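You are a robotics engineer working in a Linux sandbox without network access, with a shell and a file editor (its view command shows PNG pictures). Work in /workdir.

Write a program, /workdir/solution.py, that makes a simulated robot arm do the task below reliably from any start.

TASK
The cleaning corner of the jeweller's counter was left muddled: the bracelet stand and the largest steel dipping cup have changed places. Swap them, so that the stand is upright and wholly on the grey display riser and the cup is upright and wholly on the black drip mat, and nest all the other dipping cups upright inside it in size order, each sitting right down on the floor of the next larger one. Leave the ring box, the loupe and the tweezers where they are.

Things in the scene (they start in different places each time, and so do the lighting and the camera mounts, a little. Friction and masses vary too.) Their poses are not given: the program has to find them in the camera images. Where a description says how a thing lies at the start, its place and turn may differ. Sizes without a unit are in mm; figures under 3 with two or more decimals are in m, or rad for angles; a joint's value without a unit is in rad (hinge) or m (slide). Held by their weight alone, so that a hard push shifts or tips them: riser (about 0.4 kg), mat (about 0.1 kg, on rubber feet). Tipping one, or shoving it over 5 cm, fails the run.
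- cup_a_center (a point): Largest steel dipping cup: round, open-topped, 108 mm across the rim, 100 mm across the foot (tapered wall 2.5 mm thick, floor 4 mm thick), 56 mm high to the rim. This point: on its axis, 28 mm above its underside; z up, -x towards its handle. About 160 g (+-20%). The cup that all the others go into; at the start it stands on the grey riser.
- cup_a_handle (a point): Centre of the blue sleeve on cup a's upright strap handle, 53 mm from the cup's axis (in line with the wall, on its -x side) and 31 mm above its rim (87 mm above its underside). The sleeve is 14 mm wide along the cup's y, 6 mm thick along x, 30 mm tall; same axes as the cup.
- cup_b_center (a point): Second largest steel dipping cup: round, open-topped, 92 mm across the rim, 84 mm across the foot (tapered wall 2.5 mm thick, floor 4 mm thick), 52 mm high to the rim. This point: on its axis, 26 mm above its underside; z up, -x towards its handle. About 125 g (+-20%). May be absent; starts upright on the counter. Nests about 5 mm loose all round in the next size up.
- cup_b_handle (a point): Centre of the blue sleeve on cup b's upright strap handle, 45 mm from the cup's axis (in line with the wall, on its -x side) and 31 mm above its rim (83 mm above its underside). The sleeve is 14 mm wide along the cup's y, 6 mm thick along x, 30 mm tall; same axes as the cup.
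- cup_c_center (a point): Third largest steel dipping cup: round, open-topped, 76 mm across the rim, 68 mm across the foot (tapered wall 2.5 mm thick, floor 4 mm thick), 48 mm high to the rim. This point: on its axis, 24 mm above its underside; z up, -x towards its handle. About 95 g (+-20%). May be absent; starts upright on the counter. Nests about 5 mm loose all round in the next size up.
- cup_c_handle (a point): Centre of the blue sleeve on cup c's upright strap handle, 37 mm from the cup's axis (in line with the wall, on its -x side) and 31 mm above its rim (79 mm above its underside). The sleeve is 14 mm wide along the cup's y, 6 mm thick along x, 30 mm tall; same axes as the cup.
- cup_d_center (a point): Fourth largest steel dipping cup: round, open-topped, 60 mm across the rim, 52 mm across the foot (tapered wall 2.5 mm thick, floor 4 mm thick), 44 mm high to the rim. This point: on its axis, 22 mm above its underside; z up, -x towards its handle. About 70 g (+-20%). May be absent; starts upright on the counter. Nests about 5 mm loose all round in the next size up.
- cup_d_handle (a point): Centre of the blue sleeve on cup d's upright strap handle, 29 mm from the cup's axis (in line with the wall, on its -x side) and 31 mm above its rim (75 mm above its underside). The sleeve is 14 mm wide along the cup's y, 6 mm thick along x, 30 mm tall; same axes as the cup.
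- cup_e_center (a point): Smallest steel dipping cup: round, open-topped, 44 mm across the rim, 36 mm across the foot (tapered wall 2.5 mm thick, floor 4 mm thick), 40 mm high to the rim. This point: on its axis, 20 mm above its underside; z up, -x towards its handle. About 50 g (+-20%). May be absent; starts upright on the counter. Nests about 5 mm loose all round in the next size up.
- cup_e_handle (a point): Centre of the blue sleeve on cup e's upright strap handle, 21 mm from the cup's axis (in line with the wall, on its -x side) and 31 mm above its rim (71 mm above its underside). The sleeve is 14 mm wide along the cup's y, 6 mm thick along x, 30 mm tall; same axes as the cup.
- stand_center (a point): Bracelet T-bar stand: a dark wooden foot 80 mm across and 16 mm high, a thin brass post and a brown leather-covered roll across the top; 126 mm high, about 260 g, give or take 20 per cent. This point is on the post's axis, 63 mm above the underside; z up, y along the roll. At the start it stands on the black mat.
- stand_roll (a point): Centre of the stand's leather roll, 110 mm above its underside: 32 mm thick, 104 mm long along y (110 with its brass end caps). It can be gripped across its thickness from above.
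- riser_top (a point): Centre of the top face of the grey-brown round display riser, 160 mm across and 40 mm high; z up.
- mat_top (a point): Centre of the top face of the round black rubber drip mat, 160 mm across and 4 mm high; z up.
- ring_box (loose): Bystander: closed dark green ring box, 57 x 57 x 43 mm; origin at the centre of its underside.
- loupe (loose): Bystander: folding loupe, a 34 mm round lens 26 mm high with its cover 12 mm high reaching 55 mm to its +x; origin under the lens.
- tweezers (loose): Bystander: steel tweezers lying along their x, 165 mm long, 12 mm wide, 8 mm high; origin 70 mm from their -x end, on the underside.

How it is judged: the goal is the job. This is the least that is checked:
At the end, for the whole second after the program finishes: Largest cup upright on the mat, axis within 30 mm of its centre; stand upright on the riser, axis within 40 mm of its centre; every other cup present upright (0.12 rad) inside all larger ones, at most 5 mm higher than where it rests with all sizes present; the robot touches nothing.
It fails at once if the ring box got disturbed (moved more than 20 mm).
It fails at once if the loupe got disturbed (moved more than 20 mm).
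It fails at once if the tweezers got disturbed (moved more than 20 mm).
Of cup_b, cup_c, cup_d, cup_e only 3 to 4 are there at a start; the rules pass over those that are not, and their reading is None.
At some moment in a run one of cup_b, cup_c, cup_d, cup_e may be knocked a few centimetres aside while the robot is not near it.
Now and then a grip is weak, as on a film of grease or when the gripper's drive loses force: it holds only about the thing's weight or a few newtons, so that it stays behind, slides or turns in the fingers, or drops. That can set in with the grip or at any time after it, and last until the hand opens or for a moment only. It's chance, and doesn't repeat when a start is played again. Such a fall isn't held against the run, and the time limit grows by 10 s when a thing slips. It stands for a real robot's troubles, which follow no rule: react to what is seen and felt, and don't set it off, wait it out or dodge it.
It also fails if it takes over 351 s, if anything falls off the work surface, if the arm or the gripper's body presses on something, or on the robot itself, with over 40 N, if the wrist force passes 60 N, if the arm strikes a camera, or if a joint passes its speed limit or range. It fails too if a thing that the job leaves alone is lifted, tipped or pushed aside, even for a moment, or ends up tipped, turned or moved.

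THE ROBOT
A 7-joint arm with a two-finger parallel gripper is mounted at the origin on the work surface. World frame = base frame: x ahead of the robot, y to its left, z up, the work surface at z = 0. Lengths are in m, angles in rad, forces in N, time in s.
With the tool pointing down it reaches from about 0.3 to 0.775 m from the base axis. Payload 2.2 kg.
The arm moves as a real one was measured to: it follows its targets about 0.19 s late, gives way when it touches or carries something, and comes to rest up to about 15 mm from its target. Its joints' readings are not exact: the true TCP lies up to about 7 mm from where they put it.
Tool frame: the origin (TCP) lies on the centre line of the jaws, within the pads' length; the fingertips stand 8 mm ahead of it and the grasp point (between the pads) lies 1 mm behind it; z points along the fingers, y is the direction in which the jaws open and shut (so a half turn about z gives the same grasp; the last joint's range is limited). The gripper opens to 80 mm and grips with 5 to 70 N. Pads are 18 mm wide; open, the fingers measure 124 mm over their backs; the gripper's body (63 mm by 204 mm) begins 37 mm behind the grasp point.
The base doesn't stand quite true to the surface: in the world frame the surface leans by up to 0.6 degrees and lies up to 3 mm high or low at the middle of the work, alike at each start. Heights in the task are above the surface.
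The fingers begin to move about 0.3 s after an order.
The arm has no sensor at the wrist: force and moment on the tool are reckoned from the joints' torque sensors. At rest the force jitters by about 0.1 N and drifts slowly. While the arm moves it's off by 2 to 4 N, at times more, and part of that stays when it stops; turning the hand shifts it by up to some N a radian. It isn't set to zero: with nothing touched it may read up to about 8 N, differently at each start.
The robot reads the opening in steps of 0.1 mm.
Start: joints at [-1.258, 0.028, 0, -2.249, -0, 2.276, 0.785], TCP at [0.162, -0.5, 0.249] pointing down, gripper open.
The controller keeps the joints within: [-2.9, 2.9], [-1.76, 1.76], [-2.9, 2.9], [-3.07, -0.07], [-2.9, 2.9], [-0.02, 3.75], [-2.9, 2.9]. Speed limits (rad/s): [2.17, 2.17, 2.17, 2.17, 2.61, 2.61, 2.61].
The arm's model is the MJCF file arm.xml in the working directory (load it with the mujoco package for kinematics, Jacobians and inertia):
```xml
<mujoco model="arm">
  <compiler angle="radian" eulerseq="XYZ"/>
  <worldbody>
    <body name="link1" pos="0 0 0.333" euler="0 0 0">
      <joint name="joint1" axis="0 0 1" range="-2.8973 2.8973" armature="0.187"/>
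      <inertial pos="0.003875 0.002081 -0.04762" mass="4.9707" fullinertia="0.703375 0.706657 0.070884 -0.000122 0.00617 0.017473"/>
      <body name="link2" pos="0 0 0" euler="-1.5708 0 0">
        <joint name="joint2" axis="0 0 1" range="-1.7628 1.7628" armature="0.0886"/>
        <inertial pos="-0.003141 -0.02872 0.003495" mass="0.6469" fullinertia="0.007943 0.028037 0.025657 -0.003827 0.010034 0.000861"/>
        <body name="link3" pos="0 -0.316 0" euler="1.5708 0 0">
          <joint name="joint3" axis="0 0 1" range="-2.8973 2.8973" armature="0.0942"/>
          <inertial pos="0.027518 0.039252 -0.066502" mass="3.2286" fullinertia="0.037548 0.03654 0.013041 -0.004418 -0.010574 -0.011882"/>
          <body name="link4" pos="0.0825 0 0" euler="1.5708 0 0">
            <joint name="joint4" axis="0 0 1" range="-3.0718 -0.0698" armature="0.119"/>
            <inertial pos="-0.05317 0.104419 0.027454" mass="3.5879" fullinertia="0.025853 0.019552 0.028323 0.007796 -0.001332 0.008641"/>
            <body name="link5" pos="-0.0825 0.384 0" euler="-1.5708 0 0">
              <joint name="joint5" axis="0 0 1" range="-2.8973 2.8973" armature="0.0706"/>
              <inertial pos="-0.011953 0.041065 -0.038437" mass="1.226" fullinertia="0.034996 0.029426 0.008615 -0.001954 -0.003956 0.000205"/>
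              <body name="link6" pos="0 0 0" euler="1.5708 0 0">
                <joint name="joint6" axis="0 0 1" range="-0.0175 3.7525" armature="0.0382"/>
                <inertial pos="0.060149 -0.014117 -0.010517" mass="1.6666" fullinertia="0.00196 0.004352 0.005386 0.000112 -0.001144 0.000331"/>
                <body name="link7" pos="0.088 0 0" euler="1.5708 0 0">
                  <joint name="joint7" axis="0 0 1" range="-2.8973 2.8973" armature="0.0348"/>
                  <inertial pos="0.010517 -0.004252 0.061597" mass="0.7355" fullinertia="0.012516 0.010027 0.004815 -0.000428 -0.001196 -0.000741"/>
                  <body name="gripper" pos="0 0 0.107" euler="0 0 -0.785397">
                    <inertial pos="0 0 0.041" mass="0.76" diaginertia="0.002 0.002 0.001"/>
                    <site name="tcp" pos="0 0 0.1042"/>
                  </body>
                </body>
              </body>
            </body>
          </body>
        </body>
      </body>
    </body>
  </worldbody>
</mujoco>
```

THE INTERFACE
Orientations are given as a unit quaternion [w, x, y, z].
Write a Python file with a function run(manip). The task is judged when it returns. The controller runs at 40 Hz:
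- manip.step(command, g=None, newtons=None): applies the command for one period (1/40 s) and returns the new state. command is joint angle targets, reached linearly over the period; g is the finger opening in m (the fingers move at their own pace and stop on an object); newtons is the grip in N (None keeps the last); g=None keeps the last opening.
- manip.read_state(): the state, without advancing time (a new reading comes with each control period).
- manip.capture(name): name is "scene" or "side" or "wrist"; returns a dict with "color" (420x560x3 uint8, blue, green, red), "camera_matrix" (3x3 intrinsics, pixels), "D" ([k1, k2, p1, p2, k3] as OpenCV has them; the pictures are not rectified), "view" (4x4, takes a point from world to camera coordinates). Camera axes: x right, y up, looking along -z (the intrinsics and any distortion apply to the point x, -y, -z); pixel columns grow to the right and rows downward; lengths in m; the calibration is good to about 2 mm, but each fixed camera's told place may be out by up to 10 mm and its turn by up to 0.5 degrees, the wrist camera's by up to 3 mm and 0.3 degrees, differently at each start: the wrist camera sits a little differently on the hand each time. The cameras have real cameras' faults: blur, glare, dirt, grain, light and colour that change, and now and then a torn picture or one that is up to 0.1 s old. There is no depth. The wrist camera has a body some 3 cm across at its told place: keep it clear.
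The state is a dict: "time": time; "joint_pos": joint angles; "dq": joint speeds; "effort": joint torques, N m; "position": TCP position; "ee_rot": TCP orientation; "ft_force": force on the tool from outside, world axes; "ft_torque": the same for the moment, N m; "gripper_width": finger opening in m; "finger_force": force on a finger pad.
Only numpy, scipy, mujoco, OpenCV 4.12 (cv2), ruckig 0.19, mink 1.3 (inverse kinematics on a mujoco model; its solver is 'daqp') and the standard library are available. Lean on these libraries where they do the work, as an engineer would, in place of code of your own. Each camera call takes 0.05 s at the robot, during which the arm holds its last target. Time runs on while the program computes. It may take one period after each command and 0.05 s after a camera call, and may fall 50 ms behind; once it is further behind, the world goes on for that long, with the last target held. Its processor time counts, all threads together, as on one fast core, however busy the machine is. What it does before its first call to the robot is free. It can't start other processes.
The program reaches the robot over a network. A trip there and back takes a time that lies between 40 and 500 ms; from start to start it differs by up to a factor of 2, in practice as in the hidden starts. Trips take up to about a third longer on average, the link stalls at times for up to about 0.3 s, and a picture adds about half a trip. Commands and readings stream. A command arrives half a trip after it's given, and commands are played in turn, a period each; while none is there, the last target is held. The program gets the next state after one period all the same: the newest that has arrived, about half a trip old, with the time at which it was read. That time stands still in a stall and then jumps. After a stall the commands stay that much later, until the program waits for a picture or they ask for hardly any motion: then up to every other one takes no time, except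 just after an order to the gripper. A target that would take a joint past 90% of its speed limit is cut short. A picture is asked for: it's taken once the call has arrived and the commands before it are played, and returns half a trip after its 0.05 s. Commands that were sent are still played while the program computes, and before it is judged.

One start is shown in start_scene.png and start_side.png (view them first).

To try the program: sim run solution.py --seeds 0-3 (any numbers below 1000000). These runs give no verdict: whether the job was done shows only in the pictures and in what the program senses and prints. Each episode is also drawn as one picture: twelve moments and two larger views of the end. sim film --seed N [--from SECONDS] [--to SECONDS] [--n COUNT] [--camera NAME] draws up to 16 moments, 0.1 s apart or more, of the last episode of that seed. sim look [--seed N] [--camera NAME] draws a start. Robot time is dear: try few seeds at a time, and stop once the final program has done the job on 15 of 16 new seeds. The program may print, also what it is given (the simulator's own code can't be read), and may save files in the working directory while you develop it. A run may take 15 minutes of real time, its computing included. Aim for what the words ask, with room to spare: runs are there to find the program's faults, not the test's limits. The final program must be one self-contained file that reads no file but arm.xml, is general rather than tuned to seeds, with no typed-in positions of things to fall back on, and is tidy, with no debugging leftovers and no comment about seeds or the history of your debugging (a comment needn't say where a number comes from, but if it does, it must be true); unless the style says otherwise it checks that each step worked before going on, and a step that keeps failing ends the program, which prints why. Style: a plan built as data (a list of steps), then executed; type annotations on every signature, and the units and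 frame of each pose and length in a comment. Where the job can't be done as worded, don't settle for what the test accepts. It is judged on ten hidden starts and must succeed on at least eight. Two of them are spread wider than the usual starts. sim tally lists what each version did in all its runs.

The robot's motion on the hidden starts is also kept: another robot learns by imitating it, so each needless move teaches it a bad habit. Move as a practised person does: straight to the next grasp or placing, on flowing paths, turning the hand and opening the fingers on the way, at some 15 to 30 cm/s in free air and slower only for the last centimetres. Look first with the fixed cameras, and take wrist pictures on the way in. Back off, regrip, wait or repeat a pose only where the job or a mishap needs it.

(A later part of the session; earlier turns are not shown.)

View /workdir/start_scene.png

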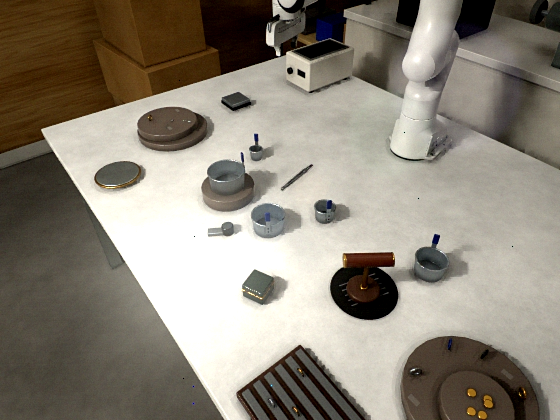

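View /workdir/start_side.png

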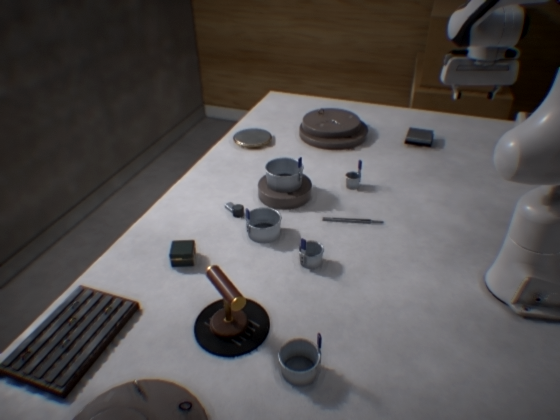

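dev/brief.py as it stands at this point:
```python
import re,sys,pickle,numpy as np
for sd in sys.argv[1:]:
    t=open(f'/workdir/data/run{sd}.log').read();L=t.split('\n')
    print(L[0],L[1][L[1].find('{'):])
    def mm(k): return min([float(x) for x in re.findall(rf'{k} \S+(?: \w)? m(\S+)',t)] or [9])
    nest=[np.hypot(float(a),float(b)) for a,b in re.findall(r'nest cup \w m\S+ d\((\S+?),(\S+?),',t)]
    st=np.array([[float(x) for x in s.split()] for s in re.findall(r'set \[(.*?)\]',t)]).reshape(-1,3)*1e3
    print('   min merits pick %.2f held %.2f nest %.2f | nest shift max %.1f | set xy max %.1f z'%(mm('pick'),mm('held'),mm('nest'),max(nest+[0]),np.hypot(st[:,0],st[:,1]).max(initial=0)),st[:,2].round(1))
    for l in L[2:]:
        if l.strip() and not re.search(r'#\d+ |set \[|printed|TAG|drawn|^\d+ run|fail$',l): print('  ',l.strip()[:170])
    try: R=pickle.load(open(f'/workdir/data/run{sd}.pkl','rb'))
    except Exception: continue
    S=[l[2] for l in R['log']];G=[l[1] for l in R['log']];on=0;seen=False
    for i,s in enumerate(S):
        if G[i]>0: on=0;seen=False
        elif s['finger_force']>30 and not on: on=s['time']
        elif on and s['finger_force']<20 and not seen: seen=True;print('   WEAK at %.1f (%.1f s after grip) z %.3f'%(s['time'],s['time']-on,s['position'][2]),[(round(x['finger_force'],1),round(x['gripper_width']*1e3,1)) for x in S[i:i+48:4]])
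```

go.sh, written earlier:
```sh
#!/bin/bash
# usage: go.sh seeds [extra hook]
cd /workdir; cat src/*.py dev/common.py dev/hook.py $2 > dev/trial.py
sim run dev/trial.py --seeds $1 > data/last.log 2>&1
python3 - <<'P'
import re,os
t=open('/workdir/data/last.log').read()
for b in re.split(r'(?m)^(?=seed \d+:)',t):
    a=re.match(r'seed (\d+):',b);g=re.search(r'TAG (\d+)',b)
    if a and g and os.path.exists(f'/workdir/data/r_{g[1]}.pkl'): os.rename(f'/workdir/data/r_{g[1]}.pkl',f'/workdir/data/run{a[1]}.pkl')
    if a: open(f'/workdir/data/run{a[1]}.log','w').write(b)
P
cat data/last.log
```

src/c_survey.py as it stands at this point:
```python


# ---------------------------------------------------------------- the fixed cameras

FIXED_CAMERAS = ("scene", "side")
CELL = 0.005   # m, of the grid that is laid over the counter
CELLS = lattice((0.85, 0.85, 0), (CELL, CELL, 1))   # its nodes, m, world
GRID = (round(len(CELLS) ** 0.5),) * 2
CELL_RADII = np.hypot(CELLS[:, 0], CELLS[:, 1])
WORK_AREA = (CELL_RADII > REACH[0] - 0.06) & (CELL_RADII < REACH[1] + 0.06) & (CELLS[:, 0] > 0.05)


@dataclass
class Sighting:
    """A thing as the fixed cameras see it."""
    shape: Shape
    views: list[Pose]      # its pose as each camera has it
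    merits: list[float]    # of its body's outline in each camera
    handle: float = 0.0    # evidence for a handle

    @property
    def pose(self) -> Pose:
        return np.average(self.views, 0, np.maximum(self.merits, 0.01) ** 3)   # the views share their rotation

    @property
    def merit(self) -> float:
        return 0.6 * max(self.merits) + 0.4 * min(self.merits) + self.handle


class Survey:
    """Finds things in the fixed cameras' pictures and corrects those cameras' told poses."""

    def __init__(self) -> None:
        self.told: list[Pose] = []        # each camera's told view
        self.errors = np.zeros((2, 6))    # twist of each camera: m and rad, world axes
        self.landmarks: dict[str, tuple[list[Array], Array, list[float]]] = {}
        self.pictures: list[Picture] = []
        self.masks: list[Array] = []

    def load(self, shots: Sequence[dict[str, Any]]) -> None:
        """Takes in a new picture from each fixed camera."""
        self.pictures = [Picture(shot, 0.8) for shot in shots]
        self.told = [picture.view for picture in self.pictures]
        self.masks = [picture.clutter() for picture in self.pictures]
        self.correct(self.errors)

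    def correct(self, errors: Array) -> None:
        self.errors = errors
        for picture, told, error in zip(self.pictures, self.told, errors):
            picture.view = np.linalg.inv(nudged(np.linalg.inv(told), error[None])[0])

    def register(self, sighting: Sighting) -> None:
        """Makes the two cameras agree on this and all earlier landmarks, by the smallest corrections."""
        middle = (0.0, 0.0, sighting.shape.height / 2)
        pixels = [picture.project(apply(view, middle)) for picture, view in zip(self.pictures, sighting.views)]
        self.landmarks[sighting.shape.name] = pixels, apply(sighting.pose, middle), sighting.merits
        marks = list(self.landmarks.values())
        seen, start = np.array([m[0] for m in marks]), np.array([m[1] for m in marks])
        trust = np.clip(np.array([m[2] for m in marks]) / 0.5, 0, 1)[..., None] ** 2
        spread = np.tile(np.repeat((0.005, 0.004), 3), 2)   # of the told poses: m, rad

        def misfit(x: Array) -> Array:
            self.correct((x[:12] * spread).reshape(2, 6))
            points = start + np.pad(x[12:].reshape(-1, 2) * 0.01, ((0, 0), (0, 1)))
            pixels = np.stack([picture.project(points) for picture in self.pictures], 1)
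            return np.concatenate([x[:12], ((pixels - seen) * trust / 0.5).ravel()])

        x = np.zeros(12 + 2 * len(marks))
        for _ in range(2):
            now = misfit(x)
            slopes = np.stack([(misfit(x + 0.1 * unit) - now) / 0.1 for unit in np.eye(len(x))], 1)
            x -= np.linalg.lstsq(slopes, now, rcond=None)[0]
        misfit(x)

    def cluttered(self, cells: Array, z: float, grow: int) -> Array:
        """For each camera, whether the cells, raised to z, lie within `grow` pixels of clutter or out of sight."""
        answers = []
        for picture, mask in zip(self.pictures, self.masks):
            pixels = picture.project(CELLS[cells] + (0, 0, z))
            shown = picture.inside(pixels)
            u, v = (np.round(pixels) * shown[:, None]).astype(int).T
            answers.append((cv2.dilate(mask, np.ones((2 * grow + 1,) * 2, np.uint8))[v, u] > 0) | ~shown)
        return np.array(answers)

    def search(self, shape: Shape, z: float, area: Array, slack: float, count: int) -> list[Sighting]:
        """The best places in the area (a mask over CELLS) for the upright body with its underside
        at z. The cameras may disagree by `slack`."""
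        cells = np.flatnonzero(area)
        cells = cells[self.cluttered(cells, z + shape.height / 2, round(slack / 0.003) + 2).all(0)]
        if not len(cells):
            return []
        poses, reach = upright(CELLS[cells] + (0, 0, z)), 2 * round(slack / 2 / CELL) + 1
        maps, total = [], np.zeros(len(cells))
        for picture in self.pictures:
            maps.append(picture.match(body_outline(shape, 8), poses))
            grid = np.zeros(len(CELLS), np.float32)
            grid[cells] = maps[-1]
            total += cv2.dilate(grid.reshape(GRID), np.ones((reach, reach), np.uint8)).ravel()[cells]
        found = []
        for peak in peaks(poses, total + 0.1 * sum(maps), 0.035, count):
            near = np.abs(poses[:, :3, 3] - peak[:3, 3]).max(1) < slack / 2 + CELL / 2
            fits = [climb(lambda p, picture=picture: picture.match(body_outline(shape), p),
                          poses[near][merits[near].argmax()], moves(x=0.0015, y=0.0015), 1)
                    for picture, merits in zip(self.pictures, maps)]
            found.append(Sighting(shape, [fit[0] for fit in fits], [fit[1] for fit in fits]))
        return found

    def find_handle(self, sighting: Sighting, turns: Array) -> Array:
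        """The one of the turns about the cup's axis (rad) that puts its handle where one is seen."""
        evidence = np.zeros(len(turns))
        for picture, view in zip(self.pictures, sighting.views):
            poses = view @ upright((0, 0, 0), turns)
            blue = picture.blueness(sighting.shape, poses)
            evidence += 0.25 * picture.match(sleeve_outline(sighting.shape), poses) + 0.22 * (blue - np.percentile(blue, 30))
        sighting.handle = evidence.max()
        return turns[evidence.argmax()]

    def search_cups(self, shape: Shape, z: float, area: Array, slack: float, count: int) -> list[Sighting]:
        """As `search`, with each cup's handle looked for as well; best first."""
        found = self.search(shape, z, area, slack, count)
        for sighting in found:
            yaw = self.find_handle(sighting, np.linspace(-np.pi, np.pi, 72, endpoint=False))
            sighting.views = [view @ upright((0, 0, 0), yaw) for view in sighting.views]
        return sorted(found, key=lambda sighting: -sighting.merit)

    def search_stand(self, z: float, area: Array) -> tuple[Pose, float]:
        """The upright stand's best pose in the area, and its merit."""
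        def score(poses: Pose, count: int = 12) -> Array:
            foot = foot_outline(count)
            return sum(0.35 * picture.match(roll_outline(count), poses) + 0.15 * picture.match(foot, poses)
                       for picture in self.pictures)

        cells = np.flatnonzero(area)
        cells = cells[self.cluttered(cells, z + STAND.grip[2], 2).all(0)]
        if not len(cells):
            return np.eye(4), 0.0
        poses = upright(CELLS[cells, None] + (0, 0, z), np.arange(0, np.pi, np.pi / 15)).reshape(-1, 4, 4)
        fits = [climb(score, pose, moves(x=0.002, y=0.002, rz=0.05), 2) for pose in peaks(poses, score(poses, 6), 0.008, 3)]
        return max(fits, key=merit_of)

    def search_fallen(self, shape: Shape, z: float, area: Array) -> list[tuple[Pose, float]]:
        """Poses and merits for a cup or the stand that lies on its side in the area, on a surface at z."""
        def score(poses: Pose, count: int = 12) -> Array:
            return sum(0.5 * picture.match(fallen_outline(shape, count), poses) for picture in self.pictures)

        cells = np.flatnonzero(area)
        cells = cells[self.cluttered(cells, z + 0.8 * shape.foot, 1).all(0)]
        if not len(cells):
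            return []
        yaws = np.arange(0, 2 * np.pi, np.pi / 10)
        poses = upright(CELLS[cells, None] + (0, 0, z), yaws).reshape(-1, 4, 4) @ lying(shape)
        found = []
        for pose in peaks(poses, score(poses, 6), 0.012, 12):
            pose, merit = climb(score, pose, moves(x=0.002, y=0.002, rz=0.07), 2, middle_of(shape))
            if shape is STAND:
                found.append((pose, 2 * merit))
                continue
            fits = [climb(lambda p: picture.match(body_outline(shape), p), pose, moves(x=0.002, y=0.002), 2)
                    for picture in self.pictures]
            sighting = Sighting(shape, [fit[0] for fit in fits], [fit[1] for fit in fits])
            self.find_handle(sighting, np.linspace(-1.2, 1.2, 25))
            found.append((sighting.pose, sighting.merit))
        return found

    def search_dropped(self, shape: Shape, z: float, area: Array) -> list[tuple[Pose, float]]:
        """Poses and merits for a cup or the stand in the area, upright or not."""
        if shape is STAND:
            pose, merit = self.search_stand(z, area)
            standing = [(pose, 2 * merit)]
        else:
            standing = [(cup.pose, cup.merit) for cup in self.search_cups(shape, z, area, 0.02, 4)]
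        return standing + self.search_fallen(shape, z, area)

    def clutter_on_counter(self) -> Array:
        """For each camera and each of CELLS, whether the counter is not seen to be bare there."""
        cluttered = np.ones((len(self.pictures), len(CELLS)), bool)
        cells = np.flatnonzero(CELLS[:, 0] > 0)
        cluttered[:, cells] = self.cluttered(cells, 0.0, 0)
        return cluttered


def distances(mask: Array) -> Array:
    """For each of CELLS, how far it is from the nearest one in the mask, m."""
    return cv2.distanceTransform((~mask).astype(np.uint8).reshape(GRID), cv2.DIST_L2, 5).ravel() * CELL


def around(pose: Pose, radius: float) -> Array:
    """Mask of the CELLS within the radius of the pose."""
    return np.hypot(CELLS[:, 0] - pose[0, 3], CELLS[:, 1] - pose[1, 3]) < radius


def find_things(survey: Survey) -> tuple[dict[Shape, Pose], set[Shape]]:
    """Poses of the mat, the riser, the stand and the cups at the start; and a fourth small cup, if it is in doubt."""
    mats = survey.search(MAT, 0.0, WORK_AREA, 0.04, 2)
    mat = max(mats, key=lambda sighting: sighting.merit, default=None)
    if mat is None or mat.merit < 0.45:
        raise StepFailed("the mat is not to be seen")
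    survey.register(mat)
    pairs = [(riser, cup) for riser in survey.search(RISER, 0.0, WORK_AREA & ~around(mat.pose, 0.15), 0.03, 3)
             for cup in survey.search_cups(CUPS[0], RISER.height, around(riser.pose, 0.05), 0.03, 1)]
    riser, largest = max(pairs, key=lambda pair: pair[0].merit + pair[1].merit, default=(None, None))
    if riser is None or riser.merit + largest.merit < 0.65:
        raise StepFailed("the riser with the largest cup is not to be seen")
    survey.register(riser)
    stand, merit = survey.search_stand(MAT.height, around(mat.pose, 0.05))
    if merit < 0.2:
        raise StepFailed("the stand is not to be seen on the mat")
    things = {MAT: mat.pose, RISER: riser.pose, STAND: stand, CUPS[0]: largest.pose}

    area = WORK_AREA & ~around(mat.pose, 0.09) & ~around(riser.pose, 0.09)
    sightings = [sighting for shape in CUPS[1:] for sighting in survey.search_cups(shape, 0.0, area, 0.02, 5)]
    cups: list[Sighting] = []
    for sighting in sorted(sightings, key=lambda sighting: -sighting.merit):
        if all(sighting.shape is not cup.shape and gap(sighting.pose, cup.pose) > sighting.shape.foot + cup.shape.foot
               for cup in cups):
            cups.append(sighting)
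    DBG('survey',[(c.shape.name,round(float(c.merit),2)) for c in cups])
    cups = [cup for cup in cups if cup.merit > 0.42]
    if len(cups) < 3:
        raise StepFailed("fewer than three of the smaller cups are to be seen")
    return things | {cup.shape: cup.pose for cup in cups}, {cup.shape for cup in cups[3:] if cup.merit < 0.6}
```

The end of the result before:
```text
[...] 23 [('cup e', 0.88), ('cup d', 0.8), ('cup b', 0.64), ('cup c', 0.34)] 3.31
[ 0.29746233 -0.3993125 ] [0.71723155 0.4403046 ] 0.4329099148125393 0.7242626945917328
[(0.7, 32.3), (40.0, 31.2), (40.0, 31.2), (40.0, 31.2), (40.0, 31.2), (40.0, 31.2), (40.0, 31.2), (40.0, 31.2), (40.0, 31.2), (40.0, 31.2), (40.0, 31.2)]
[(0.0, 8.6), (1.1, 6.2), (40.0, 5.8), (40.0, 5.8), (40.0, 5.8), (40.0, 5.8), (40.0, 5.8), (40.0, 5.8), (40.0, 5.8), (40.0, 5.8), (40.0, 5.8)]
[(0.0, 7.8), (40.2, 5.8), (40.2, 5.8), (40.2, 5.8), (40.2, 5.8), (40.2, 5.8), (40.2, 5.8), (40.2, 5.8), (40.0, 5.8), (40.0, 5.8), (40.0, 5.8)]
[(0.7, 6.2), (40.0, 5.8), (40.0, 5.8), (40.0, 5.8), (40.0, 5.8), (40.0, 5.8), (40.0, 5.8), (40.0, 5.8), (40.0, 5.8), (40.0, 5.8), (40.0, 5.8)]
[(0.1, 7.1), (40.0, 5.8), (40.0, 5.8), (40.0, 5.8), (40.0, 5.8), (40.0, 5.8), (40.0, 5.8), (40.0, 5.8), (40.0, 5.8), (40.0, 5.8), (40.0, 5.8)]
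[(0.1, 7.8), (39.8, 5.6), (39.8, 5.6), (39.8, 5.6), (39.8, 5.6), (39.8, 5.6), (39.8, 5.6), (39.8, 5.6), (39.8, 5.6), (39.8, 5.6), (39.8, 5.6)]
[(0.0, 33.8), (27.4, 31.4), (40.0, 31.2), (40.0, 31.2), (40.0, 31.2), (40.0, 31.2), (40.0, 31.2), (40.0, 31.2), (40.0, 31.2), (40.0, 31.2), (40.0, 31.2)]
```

```bash
cd /workdir; sed -i 's/cup.merit > 0.42\]/cup.merit > 0.39]/' src/c_survey.py; dev/go.sh 21-22 dev/fault1.py >/dev/null; python3 dev/brief.py 21 22 | grep -v WEAK; grep -h "fallen\|lean" data/run2[12].log; tail -5 data/last.log
```

```text
seed 21: ran (156.9 s, 6.62 s of it while the program computed) {'wrist_N': 19.27, 'joint_speed': 0.55}
   min merits pick 0.39 held 0.34 nest 0.51 | nest shift max 6.4 | set xy max 2.9 z [ 2.   0.5 -0.6  0.4 -1.8 -1.3  1.  -1.6]
   1.9 survey [('cup e', 0.88), ('cup c', 0.87), ('cup d', 0.82), ('cup b', 0.77)]
   9.8 INJECT stand 0.0327 [ 0.3577 -0.0222  0.2014]
   stand to counter: the stand slipped out of the fingers.
   18.8 INJECT cup a 0.0064 [0.5532 0.2142 0.2143]
   cup a to mat: the grip on the cup a went weak.
   24.3 versus 0.4699
   24.3 done? [-0.0287  0.2026 -0.0025] 0.0
   39.4 INJECT cup b 0.0066 [ 0.5913 -0.0394  0.2196]
   46.2 versus 0.5823
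   46.2 done? [ 0.0015 -0.0018 -0.0009] 0.0
   53.5 INJECT cup c 0.0063 [ 0.6201 -0.2613  0.2247]
   63.8 INJECT cup d 0.0069 [ 0.65   -0.069   0.2123]
   cup d to cup a: the cup d slipped out of the fingers.
   66.5 again 0.4928 [ 0.603  -0.1621  0.0279] 1.4808
   70.9 again 0.5 [ 0.6023 -0.1636  0.0279] 1.4808
   70.9 stand_up 1 [-0.059 -0.054 -0.054 -0.054 -0.054]
   cup d to cup a: the hand met something on its way down.
   78.1 again 0.463 [ 0.6023 -0.1636  0.0279] 1.4808
   82.1 again 0.494 [ 0.6023 -0.1635  0.0279] 1.4808
   82.1 stand_up 1 [-0.0589 -0.0538 -0.0538 -0.0538 -0.0538]
   cup d to cup a: the hand met something on its way down.
   89.9 again 0.4821 [ 0.6023 -0.1636  0.0279] 1.4808
   93.8 again 0.5019 [ 0.6022 -0.1633  0.0279] 1.4808
   93.8 stand_up 3 [-0.0587 -0.0534 -0.0534 -0.0534 -0.0534]
   105.9 stand_up 0 [0.0194 0.0088 0.0194 0.0194 0.0194]
   121.4 versus 0.452
   121.4 done? [-0.4856 -0.1593 -0.0252] 0.0527
   138.7 INJECT cup e 0.0064 [ 0.6901 -0.2792  0.2062]
   cup e to cup a: the cup e slipped out of the fingers.
   142.4 versus 0.3855
   142.4 done? [ 0.0016  0.0034 -0.0017] 0.0
   154.5 done? [-0.0005 -0.0011 -0.0015] 0.0
   Done.
seed 22: ran (81.39 s, 8.18 s of it while the program computed) {'wrist_N': 4.48, 'joint_speed': 0.57}
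   min merits pick 0.12 held 0.34 nest 0.62 | nest shift max 2.1 | set xy max 1.5 z [-3.   1.8 -1.2]
   1.4 survey [('cup c', 1.01), ('cup d', 0.94), ('cup b', 0.87), ('cup e', 0.87)]
   10.0 INJECT stand 0.0329 [0.4704 0.0724 0.244 ]
   stand to counter: the stand slipped out of the fingers.
   12.6 again 1.0474 [0.433 0.02  0.   ] 0.0
   27.4 INJECT cup a 0.006 [0.5443 0.0272 0.2144]
   33.0 versus 0.4693
   33.0 done? [ 0.0029 -0.0008  0.0005] 0.0
   39.5 INJECT cup b 0.0063 [0.6083 0.298  0.2235]
   44.8 versus 0.5228
   44.8 done? [ 0.0024 -0.0003 -0.0017] 0.0
   50.2 INJECT cup c 0.0068 [0.397  0.3007 0.2079]
   cup c to cup a: the cup c slipped out of the fingers.
   53.6 versus 0.1521
   54.6 versus 0.1473
   cup c to cup a: the cup c is not where it was thought to be.
   55.6 again 0.3374 [0.7447 0.1935 0.    ] 0.0
   60.4 again 0.3886 [0.7397 0.1953 0.    ] 0.0
   cup c to cup a: the fixed cameras do not see the cup c.
   65.4 versus 0.1339
   66.6 versus 0.1463
   cup c to cup a: the cup c is not where it was thought to be.
   67.6 again 0.3376 [0.7446 0.1935 0.    ] 0.0
   72.5 again 0.3893 [0.7398 0.1953 0.    ] 0.0
   cup c to cup a: the fixed cameras do not see the cup c.
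   77.9 versus 0.1471
   79.4 versus 0.119
   cup c to cup a: the cup c is not where it was thought to be.
   Stopped: 'cup c to cup a' failed 6 times.
    24.3 #7 lean cup a m0.48 d(-1.6,5.3,2.5) r(-0.073,0.021,-0.061) z7.7
    46.2 #11 lean cup b m0.60 d(-2.4,1.2,1.1) r(-0.004,-0.016,0.013) z13.6
    74.3 #19 fallen cup d m0.47 d(7.3,7.7,2.3) r(-0.000,0.000,-0.021) z34.8
    85.5 #24 fallen cup d m0.47 d(7.3,7.7,3.0) r(-0.000,-0.000,-0.025) z34.0
    96.9 #29 fallen cup d m0.43 d(3.2,7.4,5.8) r(0.005,-0.000,-0.018) z32.4
    108.1 #30 fallen cup d m0.27 d(-12.1,-2.8,-2.1) r(0.054,0.000,-0.051) z28.8
    121.4 #31 lean cup d m0.52 d(1.5,4.0,12.2) r(0.026,-0.040,-0.584) z-3.0
    142.4 #35 lean cup e m0.41 d(-0.3,2.2,2.9) r(0.026,-0.034,-0.064) z23.8
    33.0 #10 lean cup a m0.49 d(1.3,-1.5,1.7) r(0.016,-0.003,0.076) z13.4
    44.8 #13 lean cup b m0.49 d(1.6,3.2,0.2) r(-0.026,-0.003,0.061) z17.8
    53.6 #16 lean cup c m0.17 d(-5.4,3.1,-14.4) r(0.670,-0.475,-2.331) z35.2
    54.6 #17 lean cup c m0.17 d(-8.8,-7.3,-20.8) r(0.858,-0.375,-2.047) z41.6
    65.4 #22 lean cup c m0.10 d(11.5,3.0,-30.2) r(-0.188,1.014,-0.382) z51.0
    66.6 #23 lean cup c m0.20 d(-5.9,5.6,-18.4) r(0.027,-0.025,-1.086) z39.2
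    77.9 #28 lean cup c m0.11 d(13.6,20.0,-35.0) r(-0.176,1.012,-0.258) z56.0
    79.4 #29 lean cup c m0.16 d(48.2,16.3,-14.2) r(-0.089,0.520,0.164) z35.1
    Stopped: 'cup c to cup a' failed 6 times.
    TAG 4443067
seed 21 drawn, picture: /workdir/pics/film_53_21.png
seed 22 drawn, picture: /workdir/pics/film_53_22.png
2 run
```

View /workdir/pics/film_53_21.png

```bash
cd /workdir; cat dev/view.py; python3 dev/view.py 22 14 15 16 17 20 21; grep -n "#1[4-7]" data/run22.log; sim tally | tail -3
```

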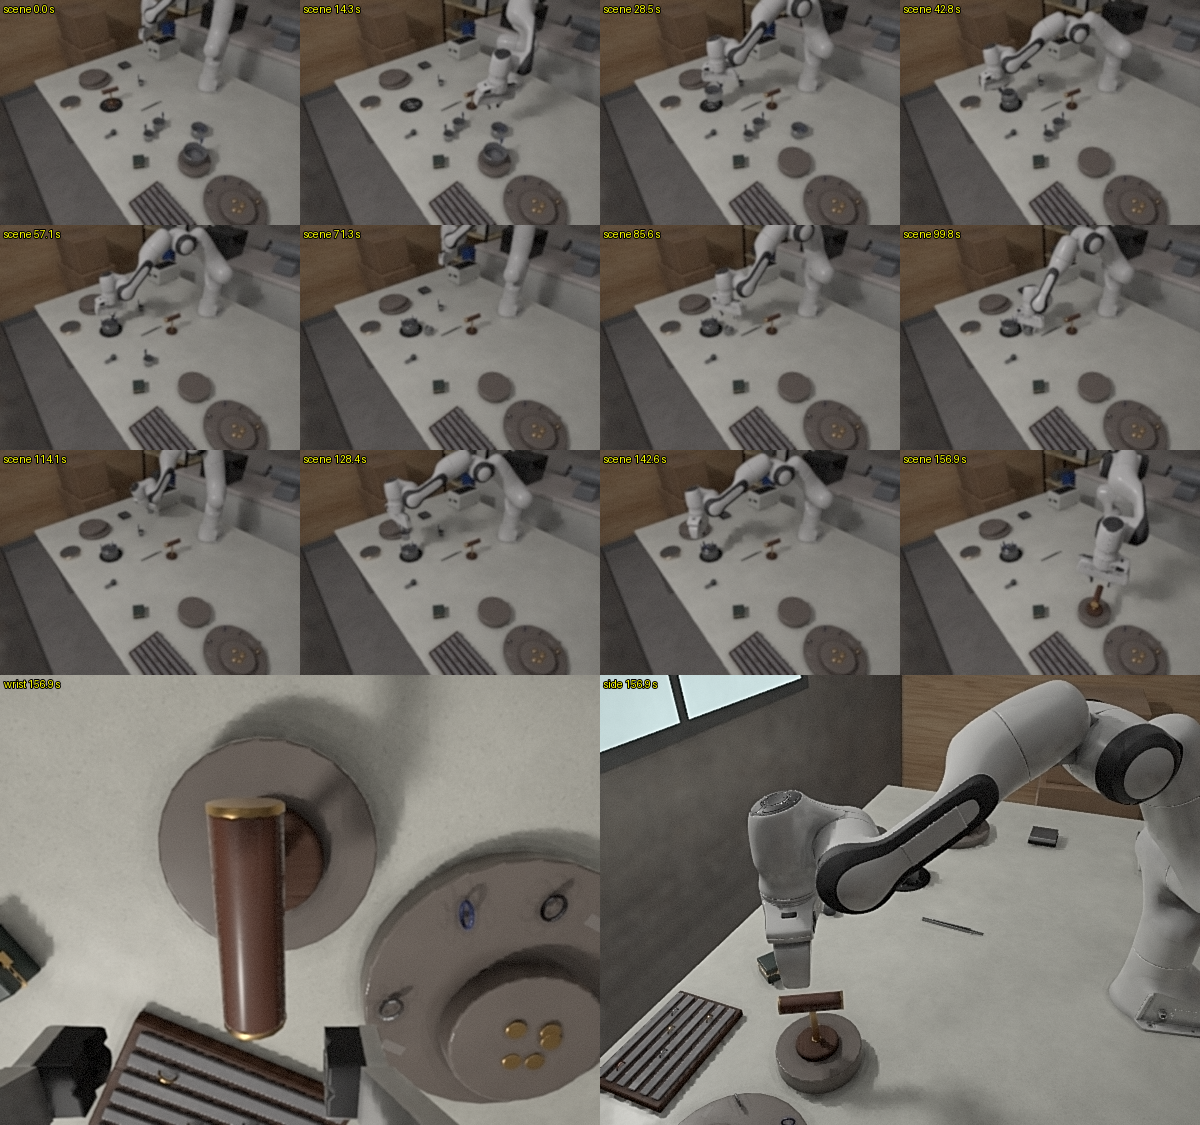

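```text
exec(''.join(open(f).read() for f in sorted(__import__('glob').glob('src/*.py'))+['dev/common.py']))
SH={x.name:x for x in CUPS+(STAND,MAT,RISER)}
def wv(R,i): n,c,st,k=R['shots'][i];return WristView(c,R['mounts'],st['gripper_width'])
def wout(sh): return joined(rim_outline(sh),depth_outline(sh),sleeve_outline(sh)) if sh.is_cup else full(sh) if sh is STAND else body_outline(sh,30)
if __name__=='__main__':
    R=pickle.load(open(f'data/run{sys.argv[1]}.pkl','rb'));ims=[]
    idx=[int(x) for x in sys.argv[2].split(',')] if len(sys.argv)>2 and sys.argv[2] else [i for i,s in enumerate(R['shots']) if s[0]=='wrist'][1:]
    k=2 if len(idx)<=4 else 1
    for i in idx:
        if R['shots'][i][0]!='wrist': ims.append(show(Picture(R['shots'][i][1],.5),k));continue
        v=wv(R,i);im=show(Picture(R['shots'][i][1],.5),k)
        for kind,j,n,p,m,g in R['ev']:
            if j==i: draw(im,v.fine,rim_outline(SH[n]) if kind=='nest' else wout(SH[n]),p,(0,200,0) if kind in('nest','support') else (0,0,255),k)
        cv2.putText(im,str(i),(5,20),0,.7,(0,255,255),2);ims.append(im)
    cv2.imwrite('pics/t0.png',tile(ims,2 if k==2 else 3 if len(ims)<13 else 4))
    L=R['log'];S={k:np.array([l[2][k] for l in L]) for k in L[0][2]};H=np.array([l[3] for l in L]);TR=np.array([l[4] for l in L]);t=S['time']
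    a,b=(float(sys.argv[3]),float(sys.argv[4])) if len(sys.argv)>4 else (0,1e9);m=(t>a)&(t<b)
    err=np.array([(lambda d:d[np.linalg.norm(d,axis=1).argmin()])(S['position'][i]-H[max(0,i-32):max(1,i-8),:3]) for i in range(len(L))])
    plot([(n,t[m],y[m]) for n,y in [('z',np.c_[H[:,2],S['position'][:,2]]),('speed',np.c_[np.linalg.norm(np.gradient(H[:,:3],axis=0),axis=1)*40,S['joint_pos'][:,6]/10]),('err',np.clip(err*1e3,-8,8)),('trim',TR[:,:3]*1e3),('F',S['ft_force']),('grip',np.c_[S['gripper_width']*1e3,S['finger_force']])]],'pics/pl.png')
32:    47.2 #14 pick cup c m0.49 d(-12.5,4.5,-5.6) r(-0.000,0.000,0.052) z11.1
36:    53.6 #16 lean cup c m0.17 d(-5.4,3.1,-14.4) r(0.670,-0.475,-2.331) z35.2
38:    53.6 #16 pick cup c m0.15 d(16.0,0.3,2.5) r(-0.000,-0.003,-1.088) z18.3
39:    54.6 #17 lean cup c m0.17 d(-8.8,-7.3,-20.8) r(0.858,-0.375,-2.047) z41.6
41:    54.6 #17 pick cup c m0.15 d(15.7,0.4,3.5) r(-0.001,-0.002,-1.073) z17.4
version 10, dev/trial.py: 3 runs, on seeds 18-20; peak wrist force 6 N, highest fall 1 mm, largest shift of a thing to be left alone 0 mm
version 11, dev/trial.py: 2 runs, on seeds 21-22; peak wrist force 19 N, highest fall 97 mm, largest shift of a thing to be left alone 0 mm
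The program as it stands hasn't run.
```

```bash
cd /workdir; python3 dev/view.py 22 15,16,20,21
```

View /workdir/pics/t0.png

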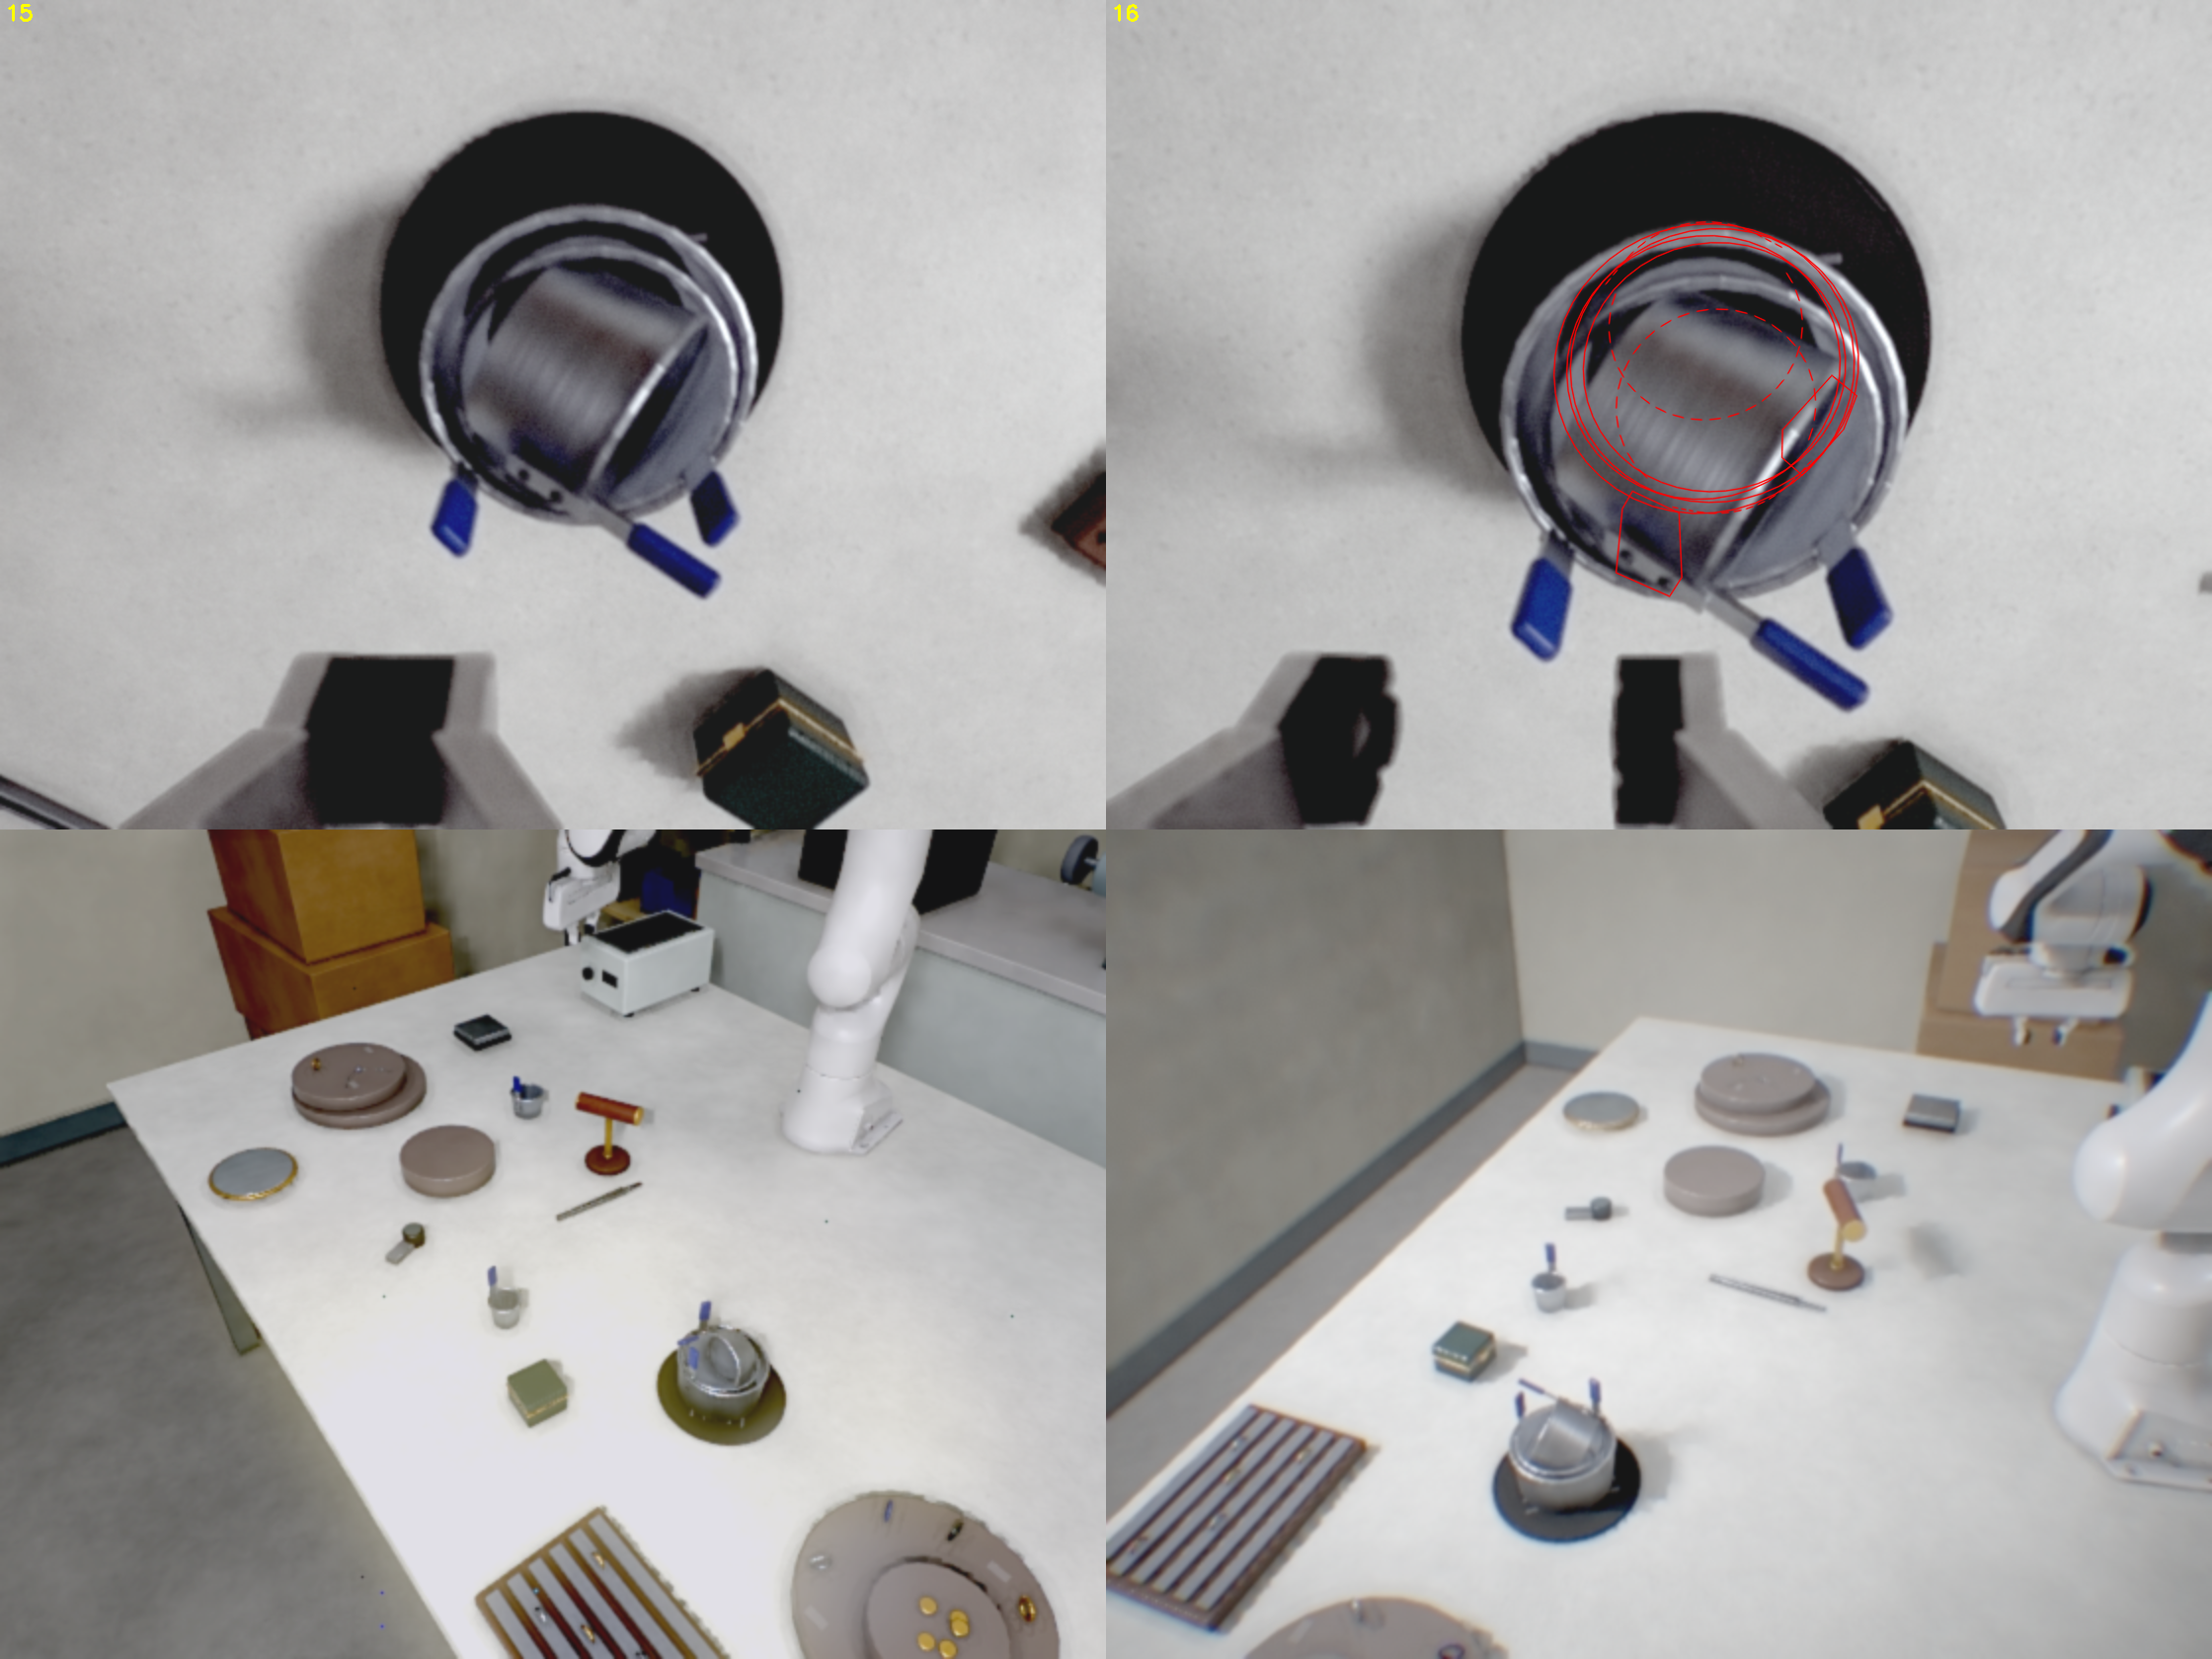

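```bash
cd /workdir; python3 dev/view.py 20
```

View /workdir/pics/pl.png

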